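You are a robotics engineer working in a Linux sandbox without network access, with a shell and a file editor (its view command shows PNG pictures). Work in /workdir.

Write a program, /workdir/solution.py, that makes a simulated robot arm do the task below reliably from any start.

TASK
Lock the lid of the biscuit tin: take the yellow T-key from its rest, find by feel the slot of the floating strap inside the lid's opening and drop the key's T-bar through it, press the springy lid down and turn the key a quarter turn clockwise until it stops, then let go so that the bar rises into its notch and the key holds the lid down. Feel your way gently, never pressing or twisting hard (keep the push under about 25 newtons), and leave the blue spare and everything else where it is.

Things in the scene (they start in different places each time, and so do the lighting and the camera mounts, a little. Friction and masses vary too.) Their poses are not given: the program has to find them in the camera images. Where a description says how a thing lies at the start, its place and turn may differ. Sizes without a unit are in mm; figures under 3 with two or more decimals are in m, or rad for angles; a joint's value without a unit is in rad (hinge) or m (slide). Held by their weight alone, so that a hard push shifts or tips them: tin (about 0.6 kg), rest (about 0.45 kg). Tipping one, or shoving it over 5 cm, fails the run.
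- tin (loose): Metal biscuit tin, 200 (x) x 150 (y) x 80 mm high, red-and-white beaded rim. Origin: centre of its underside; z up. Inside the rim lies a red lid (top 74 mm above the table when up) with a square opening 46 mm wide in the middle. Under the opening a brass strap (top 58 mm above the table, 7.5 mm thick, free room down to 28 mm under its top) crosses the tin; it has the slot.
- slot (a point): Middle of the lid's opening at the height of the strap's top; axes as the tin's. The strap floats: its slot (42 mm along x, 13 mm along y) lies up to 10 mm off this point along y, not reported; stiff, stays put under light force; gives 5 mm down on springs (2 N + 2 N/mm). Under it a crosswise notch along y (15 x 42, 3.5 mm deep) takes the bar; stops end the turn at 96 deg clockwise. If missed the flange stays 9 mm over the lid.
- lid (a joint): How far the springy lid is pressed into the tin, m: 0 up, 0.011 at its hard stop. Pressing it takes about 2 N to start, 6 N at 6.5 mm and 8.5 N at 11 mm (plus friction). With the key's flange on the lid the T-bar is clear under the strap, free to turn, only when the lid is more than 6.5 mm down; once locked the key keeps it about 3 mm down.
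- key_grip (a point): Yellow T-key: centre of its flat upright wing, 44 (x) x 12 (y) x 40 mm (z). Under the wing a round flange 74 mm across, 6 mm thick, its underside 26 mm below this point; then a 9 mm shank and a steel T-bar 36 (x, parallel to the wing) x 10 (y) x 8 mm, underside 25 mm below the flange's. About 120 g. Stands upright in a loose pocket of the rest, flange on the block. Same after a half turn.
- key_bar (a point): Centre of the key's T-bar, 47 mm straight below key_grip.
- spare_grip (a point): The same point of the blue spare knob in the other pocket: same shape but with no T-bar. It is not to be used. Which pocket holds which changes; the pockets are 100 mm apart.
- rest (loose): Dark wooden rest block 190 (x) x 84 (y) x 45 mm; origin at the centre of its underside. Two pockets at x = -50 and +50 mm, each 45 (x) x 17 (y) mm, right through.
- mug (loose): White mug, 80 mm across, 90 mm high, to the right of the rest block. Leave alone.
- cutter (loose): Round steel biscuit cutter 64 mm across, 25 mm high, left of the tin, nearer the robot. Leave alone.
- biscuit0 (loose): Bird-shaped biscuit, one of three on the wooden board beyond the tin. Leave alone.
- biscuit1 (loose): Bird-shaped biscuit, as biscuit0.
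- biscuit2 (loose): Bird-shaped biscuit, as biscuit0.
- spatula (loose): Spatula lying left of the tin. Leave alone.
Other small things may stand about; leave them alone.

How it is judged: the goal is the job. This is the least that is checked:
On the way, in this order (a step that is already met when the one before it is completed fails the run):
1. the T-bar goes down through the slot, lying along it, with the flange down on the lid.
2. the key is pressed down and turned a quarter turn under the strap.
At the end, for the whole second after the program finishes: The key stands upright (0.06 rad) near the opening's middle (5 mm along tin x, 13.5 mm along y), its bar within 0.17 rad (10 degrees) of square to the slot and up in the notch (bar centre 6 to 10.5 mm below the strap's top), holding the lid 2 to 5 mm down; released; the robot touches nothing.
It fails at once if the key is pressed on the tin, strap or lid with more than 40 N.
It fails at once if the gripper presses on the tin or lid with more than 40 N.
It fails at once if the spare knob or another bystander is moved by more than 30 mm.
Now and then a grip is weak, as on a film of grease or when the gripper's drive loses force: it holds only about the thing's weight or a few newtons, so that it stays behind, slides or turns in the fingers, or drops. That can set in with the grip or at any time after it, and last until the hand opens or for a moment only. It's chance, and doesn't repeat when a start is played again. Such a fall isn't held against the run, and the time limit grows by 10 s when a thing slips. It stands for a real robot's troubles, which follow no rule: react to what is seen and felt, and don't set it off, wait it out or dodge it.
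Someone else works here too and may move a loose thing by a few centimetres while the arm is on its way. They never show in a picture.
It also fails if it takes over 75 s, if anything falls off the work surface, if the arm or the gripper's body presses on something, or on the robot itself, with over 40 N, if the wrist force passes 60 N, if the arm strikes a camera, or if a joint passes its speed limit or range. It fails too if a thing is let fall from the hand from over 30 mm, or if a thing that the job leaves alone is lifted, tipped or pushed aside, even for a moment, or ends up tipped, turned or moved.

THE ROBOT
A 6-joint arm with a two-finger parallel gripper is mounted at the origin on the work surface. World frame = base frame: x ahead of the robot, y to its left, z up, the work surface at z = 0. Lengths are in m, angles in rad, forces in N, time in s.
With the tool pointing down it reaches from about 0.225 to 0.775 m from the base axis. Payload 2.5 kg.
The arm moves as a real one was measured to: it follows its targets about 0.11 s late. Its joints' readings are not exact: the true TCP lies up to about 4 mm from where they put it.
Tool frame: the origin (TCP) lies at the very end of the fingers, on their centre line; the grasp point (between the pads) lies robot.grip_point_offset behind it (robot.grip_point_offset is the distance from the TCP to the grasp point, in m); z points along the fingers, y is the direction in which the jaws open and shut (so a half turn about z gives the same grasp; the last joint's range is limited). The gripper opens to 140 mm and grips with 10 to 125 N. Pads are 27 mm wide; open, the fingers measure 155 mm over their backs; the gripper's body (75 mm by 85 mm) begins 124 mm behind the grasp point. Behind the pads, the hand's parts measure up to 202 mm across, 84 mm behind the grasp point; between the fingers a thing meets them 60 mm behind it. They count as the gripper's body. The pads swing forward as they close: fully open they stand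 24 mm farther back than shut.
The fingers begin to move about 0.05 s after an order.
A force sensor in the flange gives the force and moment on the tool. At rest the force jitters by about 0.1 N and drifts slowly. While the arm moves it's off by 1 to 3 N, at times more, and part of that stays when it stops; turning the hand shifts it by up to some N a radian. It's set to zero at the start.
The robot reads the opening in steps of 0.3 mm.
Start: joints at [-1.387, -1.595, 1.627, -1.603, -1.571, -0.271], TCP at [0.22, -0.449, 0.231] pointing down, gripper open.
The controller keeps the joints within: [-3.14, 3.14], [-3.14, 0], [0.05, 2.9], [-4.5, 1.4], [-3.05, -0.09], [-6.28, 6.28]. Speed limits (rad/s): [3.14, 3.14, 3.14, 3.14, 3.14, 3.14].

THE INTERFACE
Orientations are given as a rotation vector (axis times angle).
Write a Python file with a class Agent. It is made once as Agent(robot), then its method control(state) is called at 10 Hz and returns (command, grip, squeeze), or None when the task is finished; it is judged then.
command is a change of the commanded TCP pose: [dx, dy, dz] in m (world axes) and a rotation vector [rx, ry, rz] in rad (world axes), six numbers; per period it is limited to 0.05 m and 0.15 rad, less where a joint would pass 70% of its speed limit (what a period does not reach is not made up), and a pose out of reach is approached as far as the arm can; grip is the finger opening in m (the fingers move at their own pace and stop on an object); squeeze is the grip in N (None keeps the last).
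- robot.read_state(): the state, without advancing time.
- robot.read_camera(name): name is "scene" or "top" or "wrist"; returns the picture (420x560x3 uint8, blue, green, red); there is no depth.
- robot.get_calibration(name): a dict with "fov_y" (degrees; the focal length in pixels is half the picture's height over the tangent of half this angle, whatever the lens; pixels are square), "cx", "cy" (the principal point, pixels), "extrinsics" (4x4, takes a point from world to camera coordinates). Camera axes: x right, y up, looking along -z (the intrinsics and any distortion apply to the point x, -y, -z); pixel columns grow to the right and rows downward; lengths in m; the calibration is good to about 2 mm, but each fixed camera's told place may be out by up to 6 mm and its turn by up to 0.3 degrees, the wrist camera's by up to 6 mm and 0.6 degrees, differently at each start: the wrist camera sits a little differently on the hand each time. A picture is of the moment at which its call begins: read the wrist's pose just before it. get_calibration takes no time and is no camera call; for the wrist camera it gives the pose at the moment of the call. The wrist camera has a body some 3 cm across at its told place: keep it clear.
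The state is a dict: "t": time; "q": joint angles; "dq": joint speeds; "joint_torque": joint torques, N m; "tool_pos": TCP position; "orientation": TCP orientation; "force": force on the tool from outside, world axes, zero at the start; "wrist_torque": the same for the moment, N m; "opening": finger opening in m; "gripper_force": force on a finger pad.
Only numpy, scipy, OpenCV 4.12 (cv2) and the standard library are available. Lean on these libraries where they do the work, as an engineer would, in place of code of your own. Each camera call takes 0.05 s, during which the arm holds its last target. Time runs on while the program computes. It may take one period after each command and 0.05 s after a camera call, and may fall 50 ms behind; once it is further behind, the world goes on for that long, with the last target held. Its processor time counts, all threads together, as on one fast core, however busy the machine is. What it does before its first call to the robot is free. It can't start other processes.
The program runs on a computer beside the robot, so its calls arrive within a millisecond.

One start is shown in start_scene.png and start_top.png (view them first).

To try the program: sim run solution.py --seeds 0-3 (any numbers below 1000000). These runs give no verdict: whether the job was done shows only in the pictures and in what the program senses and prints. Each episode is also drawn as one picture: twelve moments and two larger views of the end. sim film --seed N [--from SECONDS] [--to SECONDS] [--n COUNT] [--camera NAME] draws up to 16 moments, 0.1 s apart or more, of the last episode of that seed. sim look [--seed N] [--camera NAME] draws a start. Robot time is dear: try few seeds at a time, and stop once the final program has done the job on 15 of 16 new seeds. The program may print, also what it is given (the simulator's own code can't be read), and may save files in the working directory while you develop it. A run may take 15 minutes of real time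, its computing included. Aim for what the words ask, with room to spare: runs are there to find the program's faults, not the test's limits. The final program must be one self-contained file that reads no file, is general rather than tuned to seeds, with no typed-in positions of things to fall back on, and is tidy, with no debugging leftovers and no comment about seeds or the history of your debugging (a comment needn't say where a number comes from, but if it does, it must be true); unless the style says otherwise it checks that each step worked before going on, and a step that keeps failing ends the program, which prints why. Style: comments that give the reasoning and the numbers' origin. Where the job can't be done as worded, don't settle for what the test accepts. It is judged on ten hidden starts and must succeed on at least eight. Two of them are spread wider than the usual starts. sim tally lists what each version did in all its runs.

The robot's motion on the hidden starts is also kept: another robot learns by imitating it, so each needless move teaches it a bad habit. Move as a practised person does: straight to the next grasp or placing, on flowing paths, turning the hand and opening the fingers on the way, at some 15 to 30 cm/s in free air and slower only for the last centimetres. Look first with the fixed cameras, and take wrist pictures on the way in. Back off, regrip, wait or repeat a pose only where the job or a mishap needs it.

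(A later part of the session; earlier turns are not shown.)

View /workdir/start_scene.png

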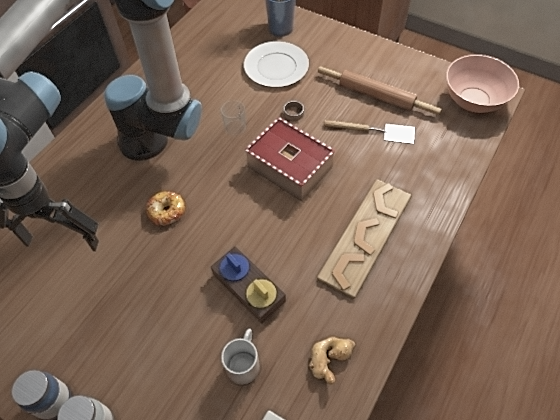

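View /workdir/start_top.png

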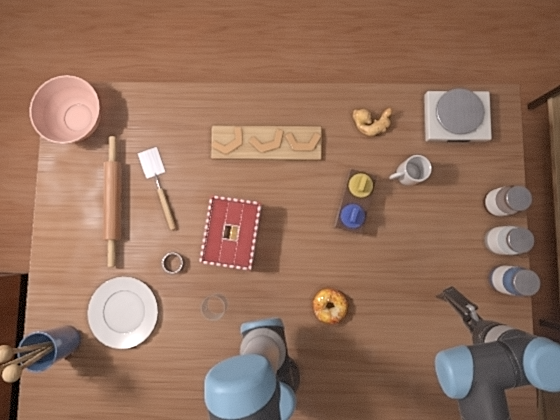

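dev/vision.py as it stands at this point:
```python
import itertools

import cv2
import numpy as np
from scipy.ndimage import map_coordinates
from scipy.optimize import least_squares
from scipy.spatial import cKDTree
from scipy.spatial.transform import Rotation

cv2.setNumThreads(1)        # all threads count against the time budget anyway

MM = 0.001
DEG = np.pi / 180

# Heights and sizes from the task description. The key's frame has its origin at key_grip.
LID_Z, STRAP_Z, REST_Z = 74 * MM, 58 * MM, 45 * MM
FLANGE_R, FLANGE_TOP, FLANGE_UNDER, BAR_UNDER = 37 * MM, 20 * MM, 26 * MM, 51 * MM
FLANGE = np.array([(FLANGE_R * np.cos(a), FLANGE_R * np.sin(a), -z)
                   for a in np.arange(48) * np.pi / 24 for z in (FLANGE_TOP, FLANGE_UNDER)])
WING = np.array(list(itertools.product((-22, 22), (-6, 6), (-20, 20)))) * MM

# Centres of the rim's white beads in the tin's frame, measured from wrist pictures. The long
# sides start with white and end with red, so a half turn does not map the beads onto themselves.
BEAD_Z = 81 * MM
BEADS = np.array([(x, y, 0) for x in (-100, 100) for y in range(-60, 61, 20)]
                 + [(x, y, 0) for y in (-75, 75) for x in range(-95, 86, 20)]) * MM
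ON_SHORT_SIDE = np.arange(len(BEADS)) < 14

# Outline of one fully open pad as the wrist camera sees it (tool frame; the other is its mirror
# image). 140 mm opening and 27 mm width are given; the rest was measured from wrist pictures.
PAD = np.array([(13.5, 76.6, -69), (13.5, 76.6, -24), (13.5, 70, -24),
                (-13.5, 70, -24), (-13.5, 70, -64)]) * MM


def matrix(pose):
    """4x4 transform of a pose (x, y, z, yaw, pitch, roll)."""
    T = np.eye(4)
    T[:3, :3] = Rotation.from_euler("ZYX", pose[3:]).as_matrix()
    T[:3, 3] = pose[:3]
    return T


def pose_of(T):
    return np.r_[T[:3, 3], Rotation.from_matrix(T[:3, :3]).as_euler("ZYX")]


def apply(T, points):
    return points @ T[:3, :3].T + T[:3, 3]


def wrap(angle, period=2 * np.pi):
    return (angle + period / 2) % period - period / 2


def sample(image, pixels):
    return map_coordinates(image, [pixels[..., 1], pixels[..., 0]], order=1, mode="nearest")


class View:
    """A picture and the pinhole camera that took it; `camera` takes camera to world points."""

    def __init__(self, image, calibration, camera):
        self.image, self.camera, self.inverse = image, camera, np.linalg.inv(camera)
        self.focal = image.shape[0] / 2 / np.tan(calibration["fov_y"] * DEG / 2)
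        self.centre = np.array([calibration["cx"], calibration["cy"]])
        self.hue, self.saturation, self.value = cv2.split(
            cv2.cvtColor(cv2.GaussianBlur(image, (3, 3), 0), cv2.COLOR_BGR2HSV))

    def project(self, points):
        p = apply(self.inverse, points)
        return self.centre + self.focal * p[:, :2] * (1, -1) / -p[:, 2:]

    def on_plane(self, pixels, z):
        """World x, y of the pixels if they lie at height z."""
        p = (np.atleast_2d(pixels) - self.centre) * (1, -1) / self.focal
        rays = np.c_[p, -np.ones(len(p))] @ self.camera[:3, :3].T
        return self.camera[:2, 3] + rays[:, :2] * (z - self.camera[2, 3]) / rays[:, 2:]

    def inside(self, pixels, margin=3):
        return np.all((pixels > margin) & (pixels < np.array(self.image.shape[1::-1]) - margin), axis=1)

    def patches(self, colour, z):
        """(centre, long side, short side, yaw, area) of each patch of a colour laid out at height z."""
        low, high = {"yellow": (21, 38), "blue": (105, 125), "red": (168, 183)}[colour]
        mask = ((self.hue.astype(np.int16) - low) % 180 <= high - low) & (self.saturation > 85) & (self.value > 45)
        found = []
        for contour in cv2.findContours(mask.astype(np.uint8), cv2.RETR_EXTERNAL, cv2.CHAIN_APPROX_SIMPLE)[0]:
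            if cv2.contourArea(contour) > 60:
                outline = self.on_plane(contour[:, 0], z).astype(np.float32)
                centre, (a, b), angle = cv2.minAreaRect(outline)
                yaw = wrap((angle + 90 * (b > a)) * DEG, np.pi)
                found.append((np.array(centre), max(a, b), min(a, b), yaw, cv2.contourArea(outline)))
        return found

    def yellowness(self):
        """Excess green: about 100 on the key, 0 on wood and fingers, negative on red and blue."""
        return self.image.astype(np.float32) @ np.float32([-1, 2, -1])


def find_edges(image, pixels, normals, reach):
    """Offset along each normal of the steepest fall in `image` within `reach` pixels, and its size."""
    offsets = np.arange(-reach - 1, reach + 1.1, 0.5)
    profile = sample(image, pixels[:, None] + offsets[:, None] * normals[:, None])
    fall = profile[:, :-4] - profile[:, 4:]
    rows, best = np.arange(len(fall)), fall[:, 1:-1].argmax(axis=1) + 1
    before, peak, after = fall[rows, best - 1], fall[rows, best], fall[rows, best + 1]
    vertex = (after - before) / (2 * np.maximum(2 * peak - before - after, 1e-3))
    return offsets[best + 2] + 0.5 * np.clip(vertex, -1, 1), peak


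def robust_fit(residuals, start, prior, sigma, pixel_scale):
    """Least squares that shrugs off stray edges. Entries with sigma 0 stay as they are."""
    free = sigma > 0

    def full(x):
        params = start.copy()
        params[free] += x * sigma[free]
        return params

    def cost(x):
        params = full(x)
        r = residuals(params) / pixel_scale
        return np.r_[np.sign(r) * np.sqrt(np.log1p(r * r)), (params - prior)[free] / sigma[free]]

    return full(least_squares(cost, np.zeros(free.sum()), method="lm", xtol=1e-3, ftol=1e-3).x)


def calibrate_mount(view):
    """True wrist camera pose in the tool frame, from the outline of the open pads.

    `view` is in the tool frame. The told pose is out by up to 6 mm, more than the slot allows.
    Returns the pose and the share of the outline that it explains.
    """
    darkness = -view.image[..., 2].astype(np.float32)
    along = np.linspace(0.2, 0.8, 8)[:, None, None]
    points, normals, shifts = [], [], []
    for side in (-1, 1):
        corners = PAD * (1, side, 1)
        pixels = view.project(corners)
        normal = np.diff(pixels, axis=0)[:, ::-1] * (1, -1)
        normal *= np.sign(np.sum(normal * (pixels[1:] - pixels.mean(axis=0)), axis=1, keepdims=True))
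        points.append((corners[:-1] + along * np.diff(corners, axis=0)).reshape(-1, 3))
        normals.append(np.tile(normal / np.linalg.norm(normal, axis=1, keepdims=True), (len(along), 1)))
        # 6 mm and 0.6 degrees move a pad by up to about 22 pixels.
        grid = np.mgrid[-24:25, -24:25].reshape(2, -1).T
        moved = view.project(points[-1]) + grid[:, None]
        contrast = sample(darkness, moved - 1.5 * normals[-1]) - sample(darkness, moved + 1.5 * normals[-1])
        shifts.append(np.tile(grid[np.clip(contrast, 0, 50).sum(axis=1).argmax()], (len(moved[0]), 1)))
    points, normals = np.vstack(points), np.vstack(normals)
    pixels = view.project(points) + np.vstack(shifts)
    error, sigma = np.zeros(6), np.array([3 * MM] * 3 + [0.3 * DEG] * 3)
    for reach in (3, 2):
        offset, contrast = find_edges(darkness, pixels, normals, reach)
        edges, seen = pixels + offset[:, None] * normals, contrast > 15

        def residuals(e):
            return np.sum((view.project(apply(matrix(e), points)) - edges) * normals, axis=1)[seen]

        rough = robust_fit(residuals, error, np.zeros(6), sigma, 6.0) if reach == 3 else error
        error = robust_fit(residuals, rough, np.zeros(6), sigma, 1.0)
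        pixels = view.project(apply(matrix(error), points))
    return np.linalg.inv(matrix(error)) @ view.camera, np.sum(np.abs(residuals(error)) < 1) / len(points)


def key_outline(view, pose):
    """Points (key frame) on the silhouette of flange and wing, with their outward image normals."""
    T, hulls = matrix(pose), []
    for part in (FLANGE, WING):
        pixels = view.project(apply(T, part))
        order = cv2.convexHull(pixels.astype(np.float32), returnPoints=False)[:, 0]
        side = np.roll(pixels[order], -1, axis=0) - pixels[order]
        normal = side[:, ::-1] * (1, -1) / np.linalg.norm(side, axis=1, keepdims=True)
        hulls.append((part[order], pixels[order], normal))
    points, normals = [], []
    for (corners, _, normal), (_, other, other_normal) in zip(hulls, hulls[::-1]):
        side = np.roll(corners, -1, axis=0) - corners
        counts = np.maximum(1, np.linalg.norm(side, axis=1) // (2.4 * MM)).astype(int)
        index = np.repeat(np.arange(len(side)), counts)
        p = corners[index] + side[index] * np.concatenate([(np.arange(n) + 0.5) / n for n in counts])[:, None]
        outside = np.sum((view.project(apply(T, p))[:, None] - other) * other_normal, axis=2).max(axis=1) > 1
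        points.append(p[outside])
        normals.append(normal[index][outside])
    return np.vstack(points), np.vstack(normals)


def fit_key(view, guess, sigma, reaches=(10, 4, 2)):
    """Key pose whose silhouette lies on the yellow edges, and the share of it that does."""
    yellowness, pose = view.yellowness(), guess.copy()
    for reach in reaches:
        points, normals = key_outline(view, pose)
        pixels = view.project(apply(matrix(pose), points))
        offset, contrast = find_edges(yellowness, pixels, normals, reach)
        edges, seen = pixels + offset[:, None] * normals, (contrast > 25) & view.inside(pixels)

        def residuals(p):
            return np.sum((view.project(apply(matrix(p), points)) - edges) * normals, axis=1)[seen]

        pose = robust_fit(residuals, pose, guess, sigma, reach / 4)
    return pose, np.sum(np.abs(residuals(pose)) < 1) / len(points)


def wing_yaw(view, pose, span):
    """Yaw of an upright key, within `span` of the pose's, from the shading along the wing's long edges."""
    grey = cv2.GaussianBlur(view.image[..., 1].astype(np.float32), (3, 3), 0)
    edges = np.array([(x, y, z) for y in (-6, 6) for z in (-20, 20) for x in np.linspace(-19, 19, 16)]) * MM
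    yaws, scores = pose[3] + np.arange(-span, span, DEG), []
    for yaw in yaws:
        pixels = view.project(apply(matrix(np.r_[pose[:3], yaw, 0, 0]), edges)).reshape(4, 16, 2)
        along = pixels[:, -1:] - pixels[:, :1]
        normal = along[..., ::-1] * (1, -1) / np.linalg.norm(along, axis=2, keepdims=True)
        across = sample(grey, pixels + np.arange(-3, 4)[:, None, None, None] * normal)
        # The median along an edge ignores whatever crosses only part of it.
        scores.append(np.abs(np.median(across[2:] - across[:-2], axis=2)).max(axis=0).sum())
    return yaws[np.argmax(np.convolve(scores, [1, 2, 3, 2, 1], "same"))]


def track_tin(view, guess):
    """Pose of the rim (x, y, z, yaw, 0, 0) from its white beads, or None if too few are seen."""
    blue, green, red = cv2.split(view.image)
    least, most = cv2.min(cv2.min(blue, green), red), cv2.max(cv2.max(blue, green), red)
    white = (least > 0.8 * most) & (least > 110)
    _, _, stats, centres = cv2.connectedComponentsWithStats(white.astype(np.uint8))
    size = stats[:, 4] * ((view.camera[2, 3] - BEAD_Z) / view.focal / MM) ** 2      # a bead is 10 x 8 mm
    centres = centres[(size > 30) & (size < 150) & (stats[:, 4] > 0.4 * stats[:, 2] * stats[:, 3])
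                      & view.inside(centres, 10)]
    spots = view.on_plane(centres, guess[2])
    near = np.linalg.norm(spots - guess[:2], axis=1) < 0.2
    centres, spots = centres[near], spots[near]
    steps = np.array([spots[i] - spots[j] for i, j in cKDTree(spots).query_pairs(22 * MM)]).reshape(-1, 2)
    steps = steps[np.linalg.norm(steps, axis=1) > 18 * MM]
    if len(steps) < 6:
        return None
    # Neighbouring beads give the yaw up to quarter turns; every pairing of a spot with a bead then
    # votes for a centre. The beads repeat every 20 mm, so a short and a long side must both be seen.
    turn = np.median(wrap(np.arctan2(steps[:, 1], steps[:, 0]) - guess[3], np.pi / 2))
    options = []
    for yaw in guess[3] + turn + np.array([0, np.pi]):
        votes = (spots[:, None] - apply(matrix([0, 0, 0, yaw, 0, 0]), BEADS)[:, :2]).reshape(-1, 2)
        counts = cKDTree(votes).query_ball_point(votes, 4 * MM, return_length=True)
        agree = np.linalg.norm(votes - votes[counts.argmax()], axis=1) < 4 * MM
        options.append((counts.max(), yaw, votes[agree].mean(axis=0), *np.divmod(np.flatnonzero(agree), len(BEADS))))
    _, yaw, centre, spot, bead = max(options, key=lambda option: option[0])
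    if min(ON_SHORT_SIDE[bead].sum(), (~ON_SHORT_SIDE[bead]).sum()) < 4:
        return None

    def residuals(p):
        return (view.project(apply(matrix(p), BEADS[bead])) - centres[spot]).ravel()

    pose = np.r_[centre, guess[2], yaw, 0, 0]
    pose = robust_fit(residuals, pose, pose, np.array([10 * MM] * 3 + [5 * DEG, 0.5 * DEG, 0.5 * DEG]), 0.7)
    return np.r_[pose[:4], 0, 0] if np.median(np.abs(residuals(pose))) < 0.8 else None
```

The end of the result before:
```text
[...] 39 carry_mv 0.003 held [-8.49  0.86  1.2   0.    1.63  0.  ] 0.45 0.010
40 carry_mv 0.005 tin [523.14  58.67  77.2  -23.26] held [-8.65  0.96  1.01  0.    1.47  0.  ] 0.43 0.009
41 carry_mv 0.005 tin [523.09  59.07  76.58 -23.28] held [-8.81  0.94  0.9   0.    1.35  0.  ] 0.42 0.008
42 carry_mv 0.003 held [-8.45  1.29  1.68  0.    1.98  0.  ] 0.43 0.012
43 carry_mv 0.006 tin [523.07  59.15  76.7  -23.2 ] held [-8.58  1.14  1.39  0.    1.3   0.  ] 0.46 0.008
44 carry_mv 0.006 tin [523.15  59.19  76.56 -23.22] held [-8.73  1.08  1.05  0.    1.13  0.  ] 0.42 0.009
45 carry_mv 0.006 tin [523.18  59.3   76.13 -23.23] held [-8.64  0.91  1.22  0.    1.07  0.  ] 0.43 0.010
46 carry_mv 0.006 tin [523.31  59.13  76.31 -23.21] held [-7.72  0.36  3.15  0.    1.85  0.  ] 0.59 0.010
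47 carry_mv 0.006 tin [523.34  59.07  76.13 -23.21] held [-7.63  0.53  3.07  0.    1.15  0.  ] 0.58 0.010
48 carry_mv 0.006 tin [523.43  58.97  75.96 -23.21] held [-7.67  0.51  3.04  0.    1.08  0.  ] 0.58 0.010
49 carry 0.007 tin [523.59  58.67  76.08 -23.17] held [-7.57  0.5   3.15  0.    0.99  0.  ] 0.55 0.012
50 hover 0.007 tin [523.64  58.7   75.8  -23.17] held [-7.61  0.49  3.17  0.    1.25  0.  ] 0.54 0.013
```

```bash
cd /workdir; cat > dev/t2.py <<'E'
import sys,pickle,time;sys.path.insert(0,'dev')
from vision import *
def tool(st):
    T=np.eye(4);T[:3,:3]=Rotation.from_rotvec(st['orientation']).as_matrix();T[:3,3]=st['tool_pos'];return T
U=np.array([MM]*3+[DEG]*3)
rows=[]
for fn in('data/col_0.495.pkl','data/col_0.581.pkl'):
    d=pickle.load(open(fn,'rb'));P=d['pics'];p=P[0]
    C0=np.linalg.inv(tool(p['st']))@np.linalg.inv(p['cal']['extrinsics']);C,q=calibrate_mount(View(p['im'],p['cal'],C0))
    row=[]
    for i in(33,50):
        p=P[i];v=View(p['im'],p['cal'],np.diag([1,-1,-1,1.])@C)
        k,q=fit_key(v,np.array([0,0,.006,0,0,0]),np.array([5,1,5,0,3,0])*U)
        pts,n=key_outline(v,k);px=v.project(apply(matrix(k),pts));o=px.mean(0).astype(int)-80
        for im in([p['im']] if i==50 else [p['im'],cv2.cvtColor(np.clip(v.yellowness()*1.3+60,0,255).astype(np.uint8),8)]):
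            z=cv2.resize(im[o[1]:o[1]+170,o[0]:o[0]+160],None,fx=4,fy=4,interpolation=cv2.INTER_NEAREST)
            for a in px: cv2.circle(z,tuple(((a-o+.5)*4).astype(int)),1,(255,0,0),-1)
            row.append(z)
    rows.append(np.hstack(row))
cv2.imwrite('m.png',np.vstack(rows))
E
python3 dev/t2.py
```

View /workdir/m.png

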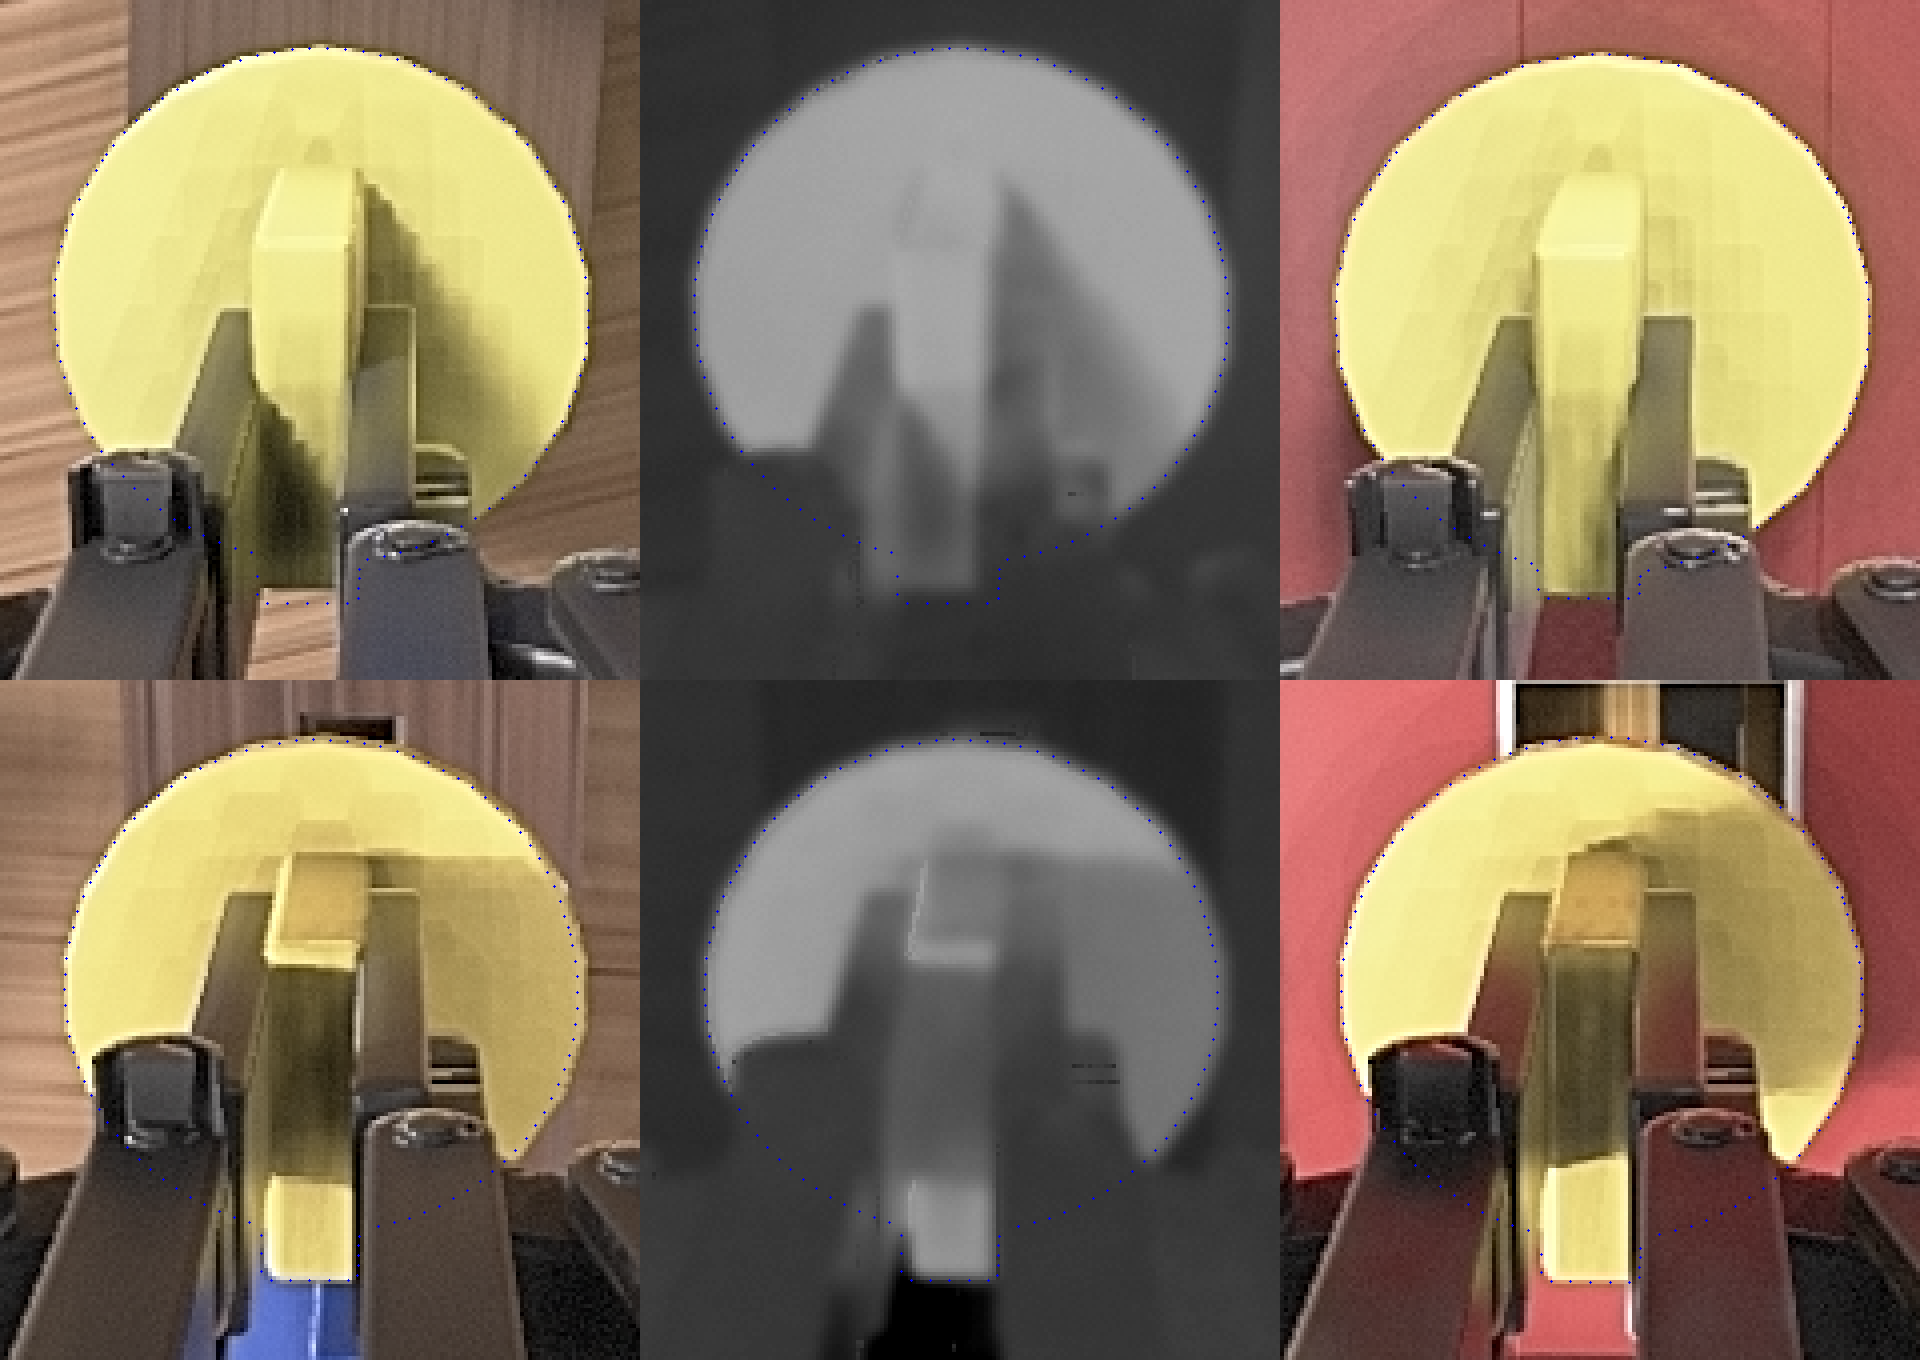

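```bash
cd /workdir; cat > dev/t3.py <<'E'
import sys,pickle,time;sys.path.insert(0,'dev')
import vision
from vision import *
np.set_printoptions(precision=2,suppress=True,linewidth=200)
def tool(st):
    T=np.eye(4);T[:3,:3]=Rotation.from_rotvec(st['orientation']).as_matrix();T[:3,3]=st['tool_pos'];return T
U=np.array([MM]*3+[DEG]*3)
vision.FLANGE[:,:2]*=36.8/37
def y0(s): return s.image.astype(np.float32) @ np.float32([-1, 2, -1])
def y1(s):
    f=s.image.astype(np.float32);return 200*(f@np.float32([-1,2,-1]))/(cv2.GaussianBlur(f[...,1],(0,0),1.2)+20)
def y2(s):
    f=s.image.astype(np.float32);return 200*(f@np.float32([-1,2,-1]))/(f[...,1]+20)
def y3(s): return np.clip(y1(s),-10,200)
def y4(s): return np.clip(y0(s),-10,60)*1.5
for fn in('data/col_0.495.pkl','data/col_0.581.pkl'):
    d=pickle.load(open(fn,'rb'));P=d['pics'];p=P[0]
    C0=np.linalg.inv(tool(p['st']))@np.linalg.inv(p['cal']['extrinsics']);C,q=calibrate_mount(View(p['im'],p['cal'],C0))
    # closed tips
    v=View(P[50]['im'],p['cal'],C)
    for y in(-9,9):
        px=v.project(np.array([[13.5,y+k,0] for k in(-1,0,1)])*MM);o,c=find_edges(v.image[...,1].astype('f4'),px,np.tile([0,1.],(3,1)),5)
        print('tip',o,c,'px per mm z',v.project(np.array([[13.5,y,1]])*MM)[0,1]-px[1,1])
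    # frame vs beads
    for i in(11,13,15):
        p=P[i];v=View(p['im'],p['cal'],tool(p['st'])@C);t=track_tin(v,np.r_[d['info']['tin'],.077,d['info']['ty'],0,0])
        w=v.image.min(2).astype('f4');obs=[]
        for ax in(0,1):
            for s in(-1,1):
                for u in np.linspace(-18,18,10):
                    q=np.zeros(3);q[ax]=s*24;q[1-ax]=u;q[2]=-7;n=np.zeros(3);n[ax]=s
                    a,b=v.project(apply(matrix(t),np.array([q,q+n])*MM));nn=(b-a)/np.linalg.norm(b-a)
                    o,c=find_edges(w,a[None],nn[None],5);obs.append((ax,s,u,a+o[0]*nn,nn))
        def res(x):
            r=[]
            for ax,s,u,e,nn in obs:
                q=np.zeros(3);q[ax]=s*x[0];q[1-ax]=u;q[2]=x[1];r.append((v.project(apply(matrix(t),q[None]*MM))[0]-e)@nn)
            return r
        print('frame half, z rel beads',least_squares(res,[25,-7],loss='soft_l1',f_scale=.3).x)
    for f in(y0,y1,y2,y3,y4):
        View.yellowness=f;K=[];H=[]
        for i in range(20,29):
            p=P[i];v=View(p['im'],p['cal'],tool(p['st'])@C);g=np.r_[[q for q in v.patches('yellow',.055) if q[4]>2000e-6][0][0],.066,d['info']['ky'],0,0]
            k,q=fit_key(v,g,np.array([10,10,5,0,0,0])*U);K.append(np.r_[k/U,q][[0,1,2,6]])
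        for i in range(30,51):
            p=P[i];v=View(p['im'],p['cal'],np.diag([1,-1,-1,1.])@C)
            k,q=fit_key(v,np.array([0,0,.006,0,0,0]),np.array([5,1,5,0,3,0])*U);H.append(np.r_[k/U,q][[0,1,2,4,6]])
        print(f.__name__,'key',np.mean(K,0),np.std(K,0),'held',np.mean(H,0),np.std(H,0))
E
python3 dev/t3.py
```

```text
tip [0.92 1.01 5.  ] [85.26 73.45 11.96] px per mm z -0.5704004821844535
tip [0.87 0.86 0.85] [103.6  111.52  97.48] px per mm z -0.569826617536819
frame half, z rel beads [23.13 -6.6 ]
frame half, z rel beads [23.21 -6.14]
frame half, z rel beads [23.11 -6.12]
y0 key [ 499.54 -153.35   65.41    0.8 ] [0.06 0.09 0.3  0.06] held [ 6.99  0.23  5.33 -0.43  0.71] [0.61 0.06 0.33 1.59 0.06]
y1 key [ 501.69 -154.12   75.      0.86] [0.23 0.03 2.96 0.05] held [ 9.06 -0.08  8.24  2.39  0.72] [0.41 0.1  0.59 0.65 0.06]
y2 key [ 501.93 -154.13   75.74    0.91] [0.26 0.02 3.18 0.07] held [ 9.47 -0.11  9.3   2.32  0.73] [0.55 0.08 0.84 0.63 0.06]
y3 key [ 501.67 -154.14   74.81    0.86] [0.24 0.02 2.99 0.05] held [ 8.63 -0.06  6.79  2.24  0.72] [0.87 0.17 1.86 0.77 0.06]
y4 key [ 499.95 -153.47   66.94    0.92] [0.07 0.11 0.44 0.07] held [7.27 0.18 5.36 0.06 0.74] [0.44 0.06 1.1  1.49 0.04]
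tip [0.41 0.44 0.46] [109.94 104.58  99.4 ] px per mm z -0.577597426139306
tip [0.54 0.48 0.45] [78.84 77.23 69.52] px per mm z -0.5785378914075636
frame half, z rel beads [23.15 -6.97]
frame half, z rel beads [23.2  -6.41]
frame half, z rel beads [23.17 -6.44]
y0 key [ 573.22 -214.57   61.91    0.75] [0.23 0.09 0.4  0.06] held [-7.77  0.8   2.71  1.51  0.49] [0.5  0.27 1.07 0.46 0.05]
y1 key [ 576.1  -214.67   71.28    0.81] [0.4  0.1  2.41 0.07] held [-5.99  0.37  6.53  1.55  0.58] [0.33 0.18 0.66 0.42 0.06]
y2 key [ 576.52 -214.58   72.83    0.81] [0.5  0.06 2.93 0.07] held [-5.6   0.5   7.36  1.94  0.57] [0.59 0.2  1.27 0.51 0.04]
y3 key [ 575.54 -214.69   69.17    0.85] [0.3  0.1  1.74 0.09] held [-6.77  0.51  4.59  1.8   0.56] [0.99 0.26 2.06 0.57 0.08]
y4 key [ 573.66 -214.61   63.18    0.88] [0.18 0.07 0.42 0.09] held [-7.59  0.62  2.86  1.84  0.64] [0.59 0.14 1.07 0.49 0.04]
```

```bash
cd /workdir; cat > dev/t4.py <<'E'
import sys,pickle,time;sys.path.insert(0,'dev')
import vision
from vision import *
np.set_printoptions(precision=2,suppress=True,linewidth=200)
def tool(st):
    T=np.eye(4);T[:3,:3]=Rotation.from_rotvec(st['orientation']).as_matrix();T[:3,3]=st['tool_pos'];return T
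U=np.array([MM]*3+[DEG]*3)
vision.FLANGE[:,:2]*=36.8/37
def fit2(view, guess, sigma, reaches=(10, 4, 3)):
    yellowness, pose = view.yellowness(), guess.copy()
    green=view.image[...,1].astype('f4')
    for reach in reaches:
        points, normals = key_outline(view, pose)
        twins=points.copy(); twins[np.isclose(points[:,2],-FLANGE_UNDER),2]=-FLANGE_TOP
        pixels = view.project(apply(matrix(pose), points))
        offset, contrast = find_edges(yellowness, pixels, normals, reach)
        edges, seen = pixels + offset[:, None] * normals, (contrast > 15) & view.inside(pixels)
        o,c=find_edges(green,edges,normals,1.5); o2,c2=find_edges(-green,edges,normals,1.5)
        o=np.where(c>c2,o,o2);c=np.maximum(c,c2)
        edges+=np.where(c>25,o,0)[:,None]*normals
        def residuals(p):
            a,b=[np.sum((view.project(apply(matrix(p), q)) - edges) * normals, axis=1)[seen] for q in(points,twins)]
            return np.where(abs(a)<abs(b),a,b)
        pose = robust_fit(residuals, pose, guess, sigma, reach / 4)
    return pose, np.sum(np.abs(residuals(pose)) < 1) / len(points)
for fn in('data/col_0.495.pkl','data/col_0.581.pkl'):
    d=pickle.load(open(fn,'rb'));P=d['pics'];p=P[0]
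    C0=np.linalg.inv(tool(p['st']))@np.linalg.inv(p['cal']['extrinsics']);C,q=calibrate_mount(View(p['im'],p['cal'],C0))
    for z0 in(-.004,0,.004):
        K=[];H=[]
        for i in range(20,29):
            p=P[i];v=View(p['im'],p['cal'],tool(p['st'])@C);g=np.r_[[q for q in v.patches('yellow',.055) if q[4]>2000e-6][0][0],.066+z0,d['info']['ky'],0,0]
            k,q=fit2(v,g,np.array([10,10,5,0,0,0])*U);K.append(np.r_[k/U,q][[0,1,2,6]])
        for i in range(30,51):
            p=P[i];v=View(p['im'],p['cal'],np.diag([1,-1,-1,1.])@C)
            k,q=fit2(v,np.array([.007 if '495' in fn else -.007,0,.006+z0,0,0,0]),np.array([5,1,5,0,3,0])*U);H.append(np.r_[k/U,q][[0,1,2,4,6]])
        print('key',np.mean(K,0),np.std(K,0),'held',np.mean(H,0),np.std(H,0))
    print('expected held',(np.linalg.inv(tool(P[28]['st'])@np.diag([1,-1,-1,1.]))@np.r_[np.array(K[-1][:3])*MM,1])/MM)
E
python3 dev/t4.py
```

```text
key [ 499.65 -153.38   65.55    0.92] [0.04 0.09 0.22 0.07] held [7.78 0.22 5.13 1.02 0.75] [0.59 0.09 0.27 1.17 0.03]
key [ 499.71 -153.4    65.73    0.92] [0.1  0.08 0.41 0.07] held [7.56 0.22 5.23 0.54 0.75] [0.64 0.1  0.34 1.29 0.03]
key [ 499.99 -153.48   66.27    0.92] [0.16 0.09 0.43 0.07] held [7.65 0.2  5.32 0.57 0.75] [0.67 0.1  0.26 1.24 0.03]
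expected held [   6.93   -8.25    5.47 1000.  ]
key [ 574.55 -214.59   64.83    0.9 ] [0.4  0.07 0.78 0.09] held [-7.02  0.52  4.01  0.89  0.7 ] [0.16 0.08 0.38 0.21 0.02]
key [ 574.7  -214.61   65.11    0.9 ] [0.1  0.04 0.49 0.07] held [-7.    0.52  4.06  0.91  0.7 ] [0.17 0.08 0.39 0.2  0.02]
key [ 574.72 -214.61   65.16    0.9 ] [0.1  0.04 0.49 0.07] held [-6.99  0.51  4.09  0.94  0.7 ] [0.14 0.08 0.36 0.19 0.02]
expected held [  -6.56   -1.27    5.15 1000.  ]
```

```bash
cd /workdir; python3 - <<'E'
s=open('dev/vision.py').read()
a=s.index('def fit_key');b=s.index('def wing_yaw')
s=s[:a]+'''def fit_key(view, guess, sigma, reaches=(10, 4, 3)):
    """Key pose whose silhouette lies on the yellow edges, and the share of it that does."""
    yellowness, green, pose = view.yellowness(), view.image[..., 1].astype(np.float32), guess.copy()
    for reach in reaches:
        points, normals = key_outline(view, pose)
        pixels = view.project(apply(matrix(pose), points))
        offset, contrast = find_edges(yellowness, pixels, normals, reach)
        edges, seen = pixels + offset[:, None] * normals, (contrast > 15) & view.inside(pixels)
        # Colour is blurred in these pictures and brightness is sharp, so finish on the brightness.
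        (down, fall), (up, rise) = (find_edges(g, edges, normals, 1.5) for g in (green, -green))
        edges += (np.where(fall > rise, down, up) * (np.maximum(fall, rise) > 25))[:, None] * normals
        # Where the flange's side is in shadow the edge found is its upper one: allow either.
        upper = points.copy()
        upper[:, 2] = np.maximum(points[:, 2], -FLANGE_TOP)

        def residuals(p):
            T = matrix(p)
            a, b = (np.sum((view.project(apply(T, q)) - edges) * normals, axis=1)[seen] for q in (points, upper))
            return np.where(np.abs(a) < np.abs(b), a, b)

        pose = robust_fit(residuals, pose, guess, sigma, reach / 4)
    return pose, np.sum(np.abs(residuals(pose)) < 1) / len(points)


'''+s[b:]
s=s.replace('''FLANGE_R, FLANGE_TOP, FLANGE_UNDER, BAR_UNDER = 37 * MM,''','''FLANGE_R, FLANGE_TOP, FLANGE_UNDER, BAR_UNDER = 36.8 * MM,''')
s=s.replace('''(-24)''','(-24)').replace('''(13.5, 76.6, -69), (13.5, 76.6, -24), (13.5, 70, -24),
                (-13.5, 70, -24), (-13.5, 70, -64)''','''(13.5, 76.6, -72), (13.5, 76.6, -27), (13.5, 70, -27),
                (-13.5, 70, -27), (-13.5, 70, -67)''')
open('dev/vision.py','w').write(s)
E
cat > dev/ctrl.py <<'E'


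PERIOD = 0.1
FLIP = np.diag([1.0, -1.0, -1.0, 1.0])      # tool frame <-> "hand" frame, whose z points up
GRASP = np.array([0, 0, FLANGE_TOP - 3.5 * MM, 0, 0, 0])    # key in the hand: fingertips 3.5 mm over the flange
JAWS_OPEN, SQUEEZE = 50 * MM, 50.0
FAST, ACCELERATION, TURN_FAST, TURN_ACCELERATION = 0.30, 0.6, 1.3, 3.0

# Height of key_grip over the table.
ON_REST = REST_Z + FLANGE_UNDER
ON_STRAP = STRAP_Z + BAR_UNDER
ON_LID = LID_Z + FLANGE_UNDER
PRESSED = ON_LID - 9 * MM
OVER_LID = LID_Z + BAR_UNDER + 10 * MM
CRUISE = BEAD_Z + BAR_UNDER + 20 * MM


class Mishap(Exception):
    pass


def braking_speed(distance, acceleration):
    half = acceleration * PERIOD / 2
    return min(np.sqrt(2 * acceleration * distance + half ** 2) - half + 1e-9, distance / PERIOD)


class Agent:
    def __init__(self, robot):
        self.robot = robot
        self.state = robot.read_state()
        self.held = GRASP.copy()
        self.pose = pose_of(self.hand() @ matrix(self.held))
        self.velocity = np.zeros(6)
        self.jaws = self.state["opening"]
        self.zero = 0.0
        self.steps = self.job()

    def control(self, state):
        self.state = state
        return next(self.steps, None)

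    def say(self, text):
        print(f"{self.state['t']:5.1f} s  {text}")

    def hand(self):
        T = np.eye(4)
        T[:3, :3] = Rotation.from_rotvec(self.state["orientation"]).as_matrix()
        T[:3, 3] = self.state["tool_pos"]
        return T @ FLIP

    def actual(self):
        pose = pose_of(self.hand() @ matrix(self.held))
        pose[3] = self.pose[3] + wrap(pose[3] - self.pose[3])
        return pose

    def push(self):
        return self.state["force"][2] - self.zero

    def fixed_view(self, name):
        calibration = self.robot.get_calibration(name)
        return View(self.robot.read_camera(name), calibration, np.linalg.inv(calibration["extrinsics"]))

    def wrist_view(self):
        self.state = self.robot.read_state()
        return View(self.robot.read_camera("wrist"), self.lens, self.hand() @ FLIP @ self.mount)

    def set_held(self, held):
        pose = pose_of(matrix(self.pose) @ np.linalg.inv(matrix(self.held)) @ matrix(held))
        pose[3] = self.pose[3] + wrap(pose[3] - self.pose[3])
        self.pose, self.held = pose, held.copy()

    def step(self, goal, across=FAST, vertical=FAST, turn=TURN_FAST):
        before = matrix(self.pose) @ np.linalg.inv(matrix(self.held))
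        for axes, limit, acceleration in ((slice(0, 2), across, ACCELERATION), (slice(2, 3), vertical, ACCELERATION),
                                          (slice(3, 6), turn, TURN_ACCELERATION)):
            error = (goal - self.pose)[axes]
            distance = np.linalg.norm(error) + 1e-12
            change = error / distance * min(limit, braking_speed(distance, acceleration)) - self.velocity[axes]
            self.velocity[axes] += change * min(1, 1.2 * acceleration * PERIOD / (np.linalg.norm(change) + 1e-12))
        self.pose = self.pose + self.velocity * PERIOD
        after = matrix(self.pose) @ np.linalg.inv(matrix(self.held))
        turned = Rotation.from_matrix(after[:3, :3] @ before[:3, :3].T).as_rotvec()
        return np.r_[after[:3, 3] - before[:3, 3], turned], self.jaws, SQUEEZE

    def reached(self, goal, tolerance=0.5 * MM):
        error = goal - self.pose
        return np.linalg.norm(error[:3]) < tolerance and np.linalg.norm(error[3:]) < 0.5 * DEG

    def move(self, goal, **speeds):
        while not self.reached(goal):
            yield self.step(goal, **speeds)

    def swoop(self, goal, floor, arrival):
        distance, angle = np.linalg.norm((goal - self.pose)[:2]), np.linalg.norm((goal - self.pose)[3:])
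        left = min(2 * np.sqrt(distance / 2 / ACCELERATION), distance / FAST + FAST / 2 / ACCELERATION) \
            if distance < FAST ** 2 / 2 / ACCELERATION else distance / FAST + FAST / 2 / ACCELERATION
        left = max(left, angle / TURN_FAST)
        vertical = min(0.2, arrival + 3 * abs(self.pose[2] - goal[2]))
        if distance > 4 * MM or angle > 3 * DEG:
            vertical = min(vertical, max(self.pose[2] - floor, 0) / (left + PERIOD))
        turn = min(TURN_FAST, max(0.25, 1.4 * angle / (left + 1e-3)))
        return self.step(goal, vertical=vertical, turn=turn)

    # ----------------------------------------------------------------- looking

    def survey(self):
        self.lens = self.robot.get_calibration("wrist")
        told = np.linalg.inv(self.lens["extrinsics"] @ self.hand() @ FLIP)
        self.mount, share = calibrate_mount(View(self.robot.read_camera("wrist"), self.lens, told))
        view = self.fixed_view("top")
        lid = max((p for p in view.patches("red", LID_Z) if p[1] < 0.23), key=lambda p: p[4])
        self.tin = np.r_[lid[0], BEAD_Z, lid[3], 0, 0]
        key = max((p for p in view.patches("yellow", ON_REST - 15 * MM) if p[1] < 0.095), key=lambda p: p[4])
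        spare = min(view.patches("blue", ON_REST - 15 * MM), key=lambda p: np.linalg.norm(p[0] - key[0]))
        line, bearing = spare[0] - key[0], np.arctan2(key[0][1], key[0][0])
        self.key = np.r_[key[0], ON_REST, bearing + wrap(np.arctan2(line[1], line[0]) - bearing, np.pi), 0, 0]
        self.say(f"mount {share:.2f} {(self.mount - told)[:3, 3] / MM} key {self.key} tin {self.tin}")

    def see_key(self):
        view = self.wrist_view()
        guess = self.key.copy()
        patches = [p for p in view.patches("yellow", guess[2] - 18 * MM)
                   if p[4] > 1500 * MM ** 2 and p[1] < 0.11 and np.linalg.norm(p[0] - guess[:2]) < 0.09]
        if not patches:
            return False
        centre = max(patches, key=lambda p: p[4])[0]
        if np.linalg.norm(centre - guess[:2]) > 5 * MM:
            guess[:2] = centre
        key, share = fit_key(view, guess, np.array([10, 10, 3, 0, 0, 0]) * MM)
        if share < 0.55:
            return False
        key[3] = wing_yaw(view, key, 25 * DEG)
        self.key = key
        self.say(f"key {key[:3] / MM} {key[3] / DEG:.1f} {share:.2f}")
        return True

    def see_tin(self, view):
        tin = track_tin(view, self.tin)
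        if tin is not None:
            tin[3] = self.tin[3] + wrap(tin[3] - self.tin[3], np.pi)
            self.tin = tin
            self.say(f"tin {tin[:3] / MM} {tin[3] / DEG:.2f}")
        return tin is not None

    def see_held(self, view):
        in_hand = View(view.image, self.lens, FLIP @ self.mount)
        held, share = fit_key(in_hand, self.held, np.array([3 * MM, 0, 3 * MM, 0, 2 * DEG, 0]))
        self.say(f"held {held[:3] / MM} {held[4] / DEG:.1f} {share:.2f}")
        if share < 0.35:
            raise Mishap("the key has left the fingers")
        if abs(held[0] - self.held[0]) > 2 * MM or abs(held[2] - self.held[2]) > 2 * MM:
            self.say("the key has slid in the fingers")
            self.set_held(held)

    def in_tin(self, y, height, turn=0.0):
        return np.r_[apply(matrix(self.tin), np.array([0, y, height - BEAD_Z])), self.tin[3] + turn, 0, 0]

    # ----------------------------------------------------------------- the steps

    def pick(self):
        self.jaws = JAWS_OPEN
        seen = False
        for tick in itertools.count():
            near = np.linalg.norm((self.key - self.pose)[:2]) < 0.10
            if near and tick % 3 == 0 and self.pose[2] > self.key[2] + 12 * MM:
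                seen = self.see_key() or seen
            if self.reached(self.key, 1.5 * MM):
                break
            yield self.swoop(self.key, self.key[2] + 55 * MM, 0.03)
        self.jaws = 0.0
        for _ in range(10):
            yield self.step(self.key)
            if self.state["opening"] < 14 * MM and self.state["gripper_force"] > 0.8 * SQUEEZE:
                break

    def carry(self):
        self.tin[3] = self.pose[3] + wrap(self.tin[3] - self.pose[3], np.pi)
        self.side = np.sign(apply(np.linalg.inv(matrix(self.tin)), self.pose[:3])[1])
        start = self.pose.copy()
        up = np.r_[start[:2], CRUISE, start[3:]]
        while self.pose[2] < start[2] + 30 * MM:
            yield self.step(up)
        for tick in itertools.count():
            if tick % 3 == 0 and (tick < 6 or self.pose[2] > OVER_LID - 8 * MM or distance > 4 * MM):
                view = self.wrist_view()
                self.see_held(view)
                self.see_tin(view)
            goal = self.in_tin(self.side * 10 * MM, ON_STRAP + 4 * MM)
            distance = np.linalg.norm((goal - self.pose)[:2])
            if distance > 45 * MM:
                yield self.step(np.r_[goal[:2], CRUISE, goal[3:]], turn=max(0.25, min(TURN_FAST, 1.5 * abs(goal[3] - start[3]))))
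            elif self.reached(goal, 2 * MM):
                return
            else:
                yield self.swoop(goal, OVER_LID, 0.02)

    def find_slot(self):
        y = self.side * 10 * MM
        self.zero = self.state["force"][2]
        strap = self.in_tin(y, ON_STRAP)[2]
        while self.actual()[2] > strap - 7 * MM:
            push = self.push()
            goal = self.in_tin(y, PRESSED)
            if push > 3:
                y -= self.side * 0.9 * MM
                goal = self.in_tin(y, PRESSED)
                goal[2] = self.actual()[2] - (5 - push) / 2 * MM * 0.5
                if abs(y) > 14 * MM:
                    raise Mishap("no slot")
            yield self.step(goal, vertical=0.012)
        self.slot = y
        self.say(f"slot at {y / MM:.1f}")

    def lock(self):
        yield from self.move(self.in_tin(self.slot, PRESSED), vertical=0.025)
        yield self.step(self.in_tin(self.slot, PRESSED))
        view = self.wrist_view()
        self.see_held(view)
        self.see_tin(view)
        base = self.pose.copy()
        twist0 = self.state["wrist_torque"][2]
        history = []
        while True:
            turned = base[3] - self.pose[3]
            twist = self.state["wrist_torque"][2] - twist0
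            history.append(twist)
            if twist > np.median(history[-8:]) + 0.12 and turned > 80 * DEG or turned > 100 * DEG or twist > 0.5:
                break
            yield self.step(base - [0, 0, 0, 102 * DEG, 0, 0], turn=min(TURN_FAST, 8 * DEG + braking_speed(max(91 * DEG - turned, 0), TURN_ACCELERATION)))
        self.say(f"stop at {(base[3] - self.actual()[3]) / DEG:.1f}")
        goal = base - [0, 0, 0, 91 * DEG, 0, 0]
        yield from self.move(goal, turn=0.5)
        goal[2] += 5 * MM
        yield from self.move(goal, vertical=0.02)
        yield self.step(goal)
        view = self.wrist_view()
        self.see_held(view)
        self.see_tin(view)
        self.jaws = JAWS_OPEN
        while self.state["opening"] < 20 * MM:
            yield self.step(goal)
        self.key = goal.copy()
        goal[2] += 70 * MM
        yield from self.move(goal, vertical=0.15)
        self.see_key()
        self.see_tin(self.wrist_view())

    def job(self):
        self.survey()
        try:
            yield from self.pick()
            yield from self.carry()
            yield from self.find_slot()
            yield from self.lock()
        except Mishap as mishap:
            self.say(mishap)
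E
cat > dev/trace.py <<'E'


import pickle, os, time
np.set_printoptions(precision=2, suppress=True, linewidth=200)
Base = Agent
class Spy:
    def __init__(s, r, a): s.r = r; s.a = a; s.grip_point_offset = r.grip_point_offset
    def read_state(s): return s.r.read_state()
    def get_calibration(s, n): return s.r.get_calibration(n)
    def read_camera(s, n):
        st = s.r.read_state(); cal = s.r.get_calibration(n); im = s.r.read_camera(n)
        s.a.pics.append(dict(tag=s.a.phase(), n=n, st=st, cal=cal, im=im, held=s.a.held.copy())); return im
class Agent(Base):
    def __init__(s, robot):
        s.pics = []; s.log = []; s.raw = robot; s.name = 'last'
        Base.__init__(s, Spy(robot, s))
    def phase(s):
        import traceback
        return [f.name for f in traceback.extract_stack()][-4]
    def where(s):
        g = s.steps; n = []
        while g is not None: n.append(g.gi_code.co_name); g = g.gi_yieldfrom
        return '/'.join(n[1:])
    def control(s, st):
        t = time.process_time(); c = Base.control(s, st)
        s.log.append(dict(st=st, pose=s.pose.copy(), act=s.actual(), ph=s.where(), cpu=time.process_time() - t, tin=getattr(s, 'tin', np.zeros(6)).copy(), c=c, zero=s.zero))
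        if c is None:
            k = s.log[0]['tin']; name = f'/workdir/data/run_{k[0]*1000:.0f}_{k[1]*1000:.0f}.pkl'
            print(name, 'cpu max', round(max(l['cpu'] for l in s.log), 3))
            pickle.dump(dict(pics=s.pics, log=s.log, mount=getattr(s, 'mount', None)), open(name, 'wb'))
        return c
E
cat > dev/pl.py <<'E'
import pickle,sys,numpy as np
np.set_printoptions(precision=2,suppress=True,linewidth=220,floatmode='fixed')
d=pickle.load(open(sys.argv[1],'rb'));t0=float(sys.argv[2]) if len(sys.argv)>2 else 0;t1=float(sys.argv[3]) if len(sys.argv)>3 else 99
for l in d['log']:
    st=l['st']
    if not t0<=st['t']<=t1: continue
    tin=l['tin'];c,s=np.cos(tin[3]),np.sin(tin[3]);Rm=np.array([[c,s,0],[-s,c,0],[0,0,1]])
    a=Rm@(l['act'][:3]-tin[:3])*1000+[0,0,81]
    v=np.linalg.norm(l['c'][0][:3])*1000 if l['c'] else 0
    print(f"{st['t']:5.2f} {l['ph'][:18]:18s} v{v:5.1f} p {a[0]:7.1f} {a[1]:7.1f} {a[2]:6.1f} yaw {np.degrees(l['act'][3]-tin[3]):6.1f} F",Rm@st['force'],'M',Rm@st['wrist_torque'],f"{st['opening']*1000:.1f} {st['gripper_force']:.0f}")
E
cat dev/vision.py dev/ctrl.py dev/trace.py > dev/run.py; sim run dev/run.py --seeds 1-2
```

```text
seed 1: ran (12.4 s)
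  peaks (forces smoothed over 0.04 s; joint_speed as a share of its limit): {'wrist_N': 5.71, 'joint_speed': 0.41}
  printed:
      0.0 s  mount 0.75 [ 0.81  4.53 -0.09] key [ 0.49 -0.14  0.07 -0.26  0.    0.  ] tin [0.51 0.15 0.08 0.45 0.   0.  ]
      1.3 s  key [ 499.73 -152.85   69.93] -15.6 1.00
      1.6 s  key [ 499.94 -153.28   69.59] -15.6 1.00
      2.0 s  key [ 499.58 -153.17   68.32] -16.6 0.89
      3.1 s  held [ 1.61  0.   17.18] 0.8 0.64
      3.5 s  held [ 1.58  0.   17.  ] 0.5 0.63
      3.9 s  held [ 1.52  0.   16.7 ] 0.4 0.68
      3.9 s  tin [512.47 144.51  80.54] 25.62
      4.2 s  held [ 1.71  0.   16.41] 1.2 0.68
      4.2 s  tin [512.28 144.95  79.41] 25.70
      4.5 s  held [ 0.86  0.   16.19] 0.9 0.70
      4.5 s  tin [512.26 144.68  79.54] 25.85
      6.6 s  slot at -7.3
      7.1 s  held [ 1.38  0.   16.75] 0.6 0.70
      7.1 s  tin [512.5  144.67  79.53] 25.85
      9.4 s  stop at 97.8
     10.2 s  held [ 1.02  0.   16.55] 1.0 0.71
     10.2 s  tin [512.74 145.01  79.39] 25.16
     11.0 s  key [515.95 137.78  94.62] -66.1 0.89
     11.1 s  tin [512.64 145.18  79.29] 25.16
    /workdir/data/run_509_155.pkl cpu max 0.049
seed 2: ran (12.1 s)
  peaks (forces smoothed over 0.04 s; joint_speed as a share of its limit): {'wrist_N': 6.16, 'joint_speed': 0.41}; upsets: ['tin was moved 19 mm at 4.2 s']
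  printed:
      0.0 s  mount 0.73 [ 2.88 -0.4  -1.28] key [ 0.58 -0.21  0.07  0.05  0.    0.  ] tin [ 0.52  0.07  0.08 -0.4   0.    0.  ]
      1.6 s  key [ 575.6  -213.95   69.97] 0.7 0.99
      1.9 s  key [ 574.88 -214.32   67.66] -0.3 0.98
      2.3 s  key [ 574.65 -214.64   67.37] -0.3 0.69
      3.2 s  held [ 0.14  0.   16.07] 0.5 0.63
      3.6 s  held [-0.07  0.   15.71] 0.5 0.61
      4.0 s  held [-0.6   0.   14.61] -0.3 0.45
      4.3 s  held [-0.01  0.   15.95] 0.6 0.57
      4.3 s  tin [522.95  59.46  79.84] -23.12
      4.7 s  held [-0.02  0.   15.93] 0.7 0.57
      4.7 s  tin [523.26  59.15  78.82] -23.17
      6.3 s  slot at -10.0
      6.8 s  held [ 0.24  0.   16.64] 1.0 0.72
      6.8 s  tin [523.58  58.75  78.72] -23.19
      9.2 s  stop at 97.8
      9.9 s  held [ 0.08  0.   16.09] 1.0 0.75
      9.9 s  tin [523.87  58.55  78.98] -24.03
     10.7 s  key [519.35  50.1   93.92] -112.2 0.92
     10.8 s  tin [523.66  58.63  79.01] -24.02
    /workdir/data/run_515_68.pkl cpu max 0.061
seed 1 drawn, picture: /workdir/pics/film_12_1.png
seed 2 drawn, picture: /workdir/pics/film_12_2.png
2 run
```

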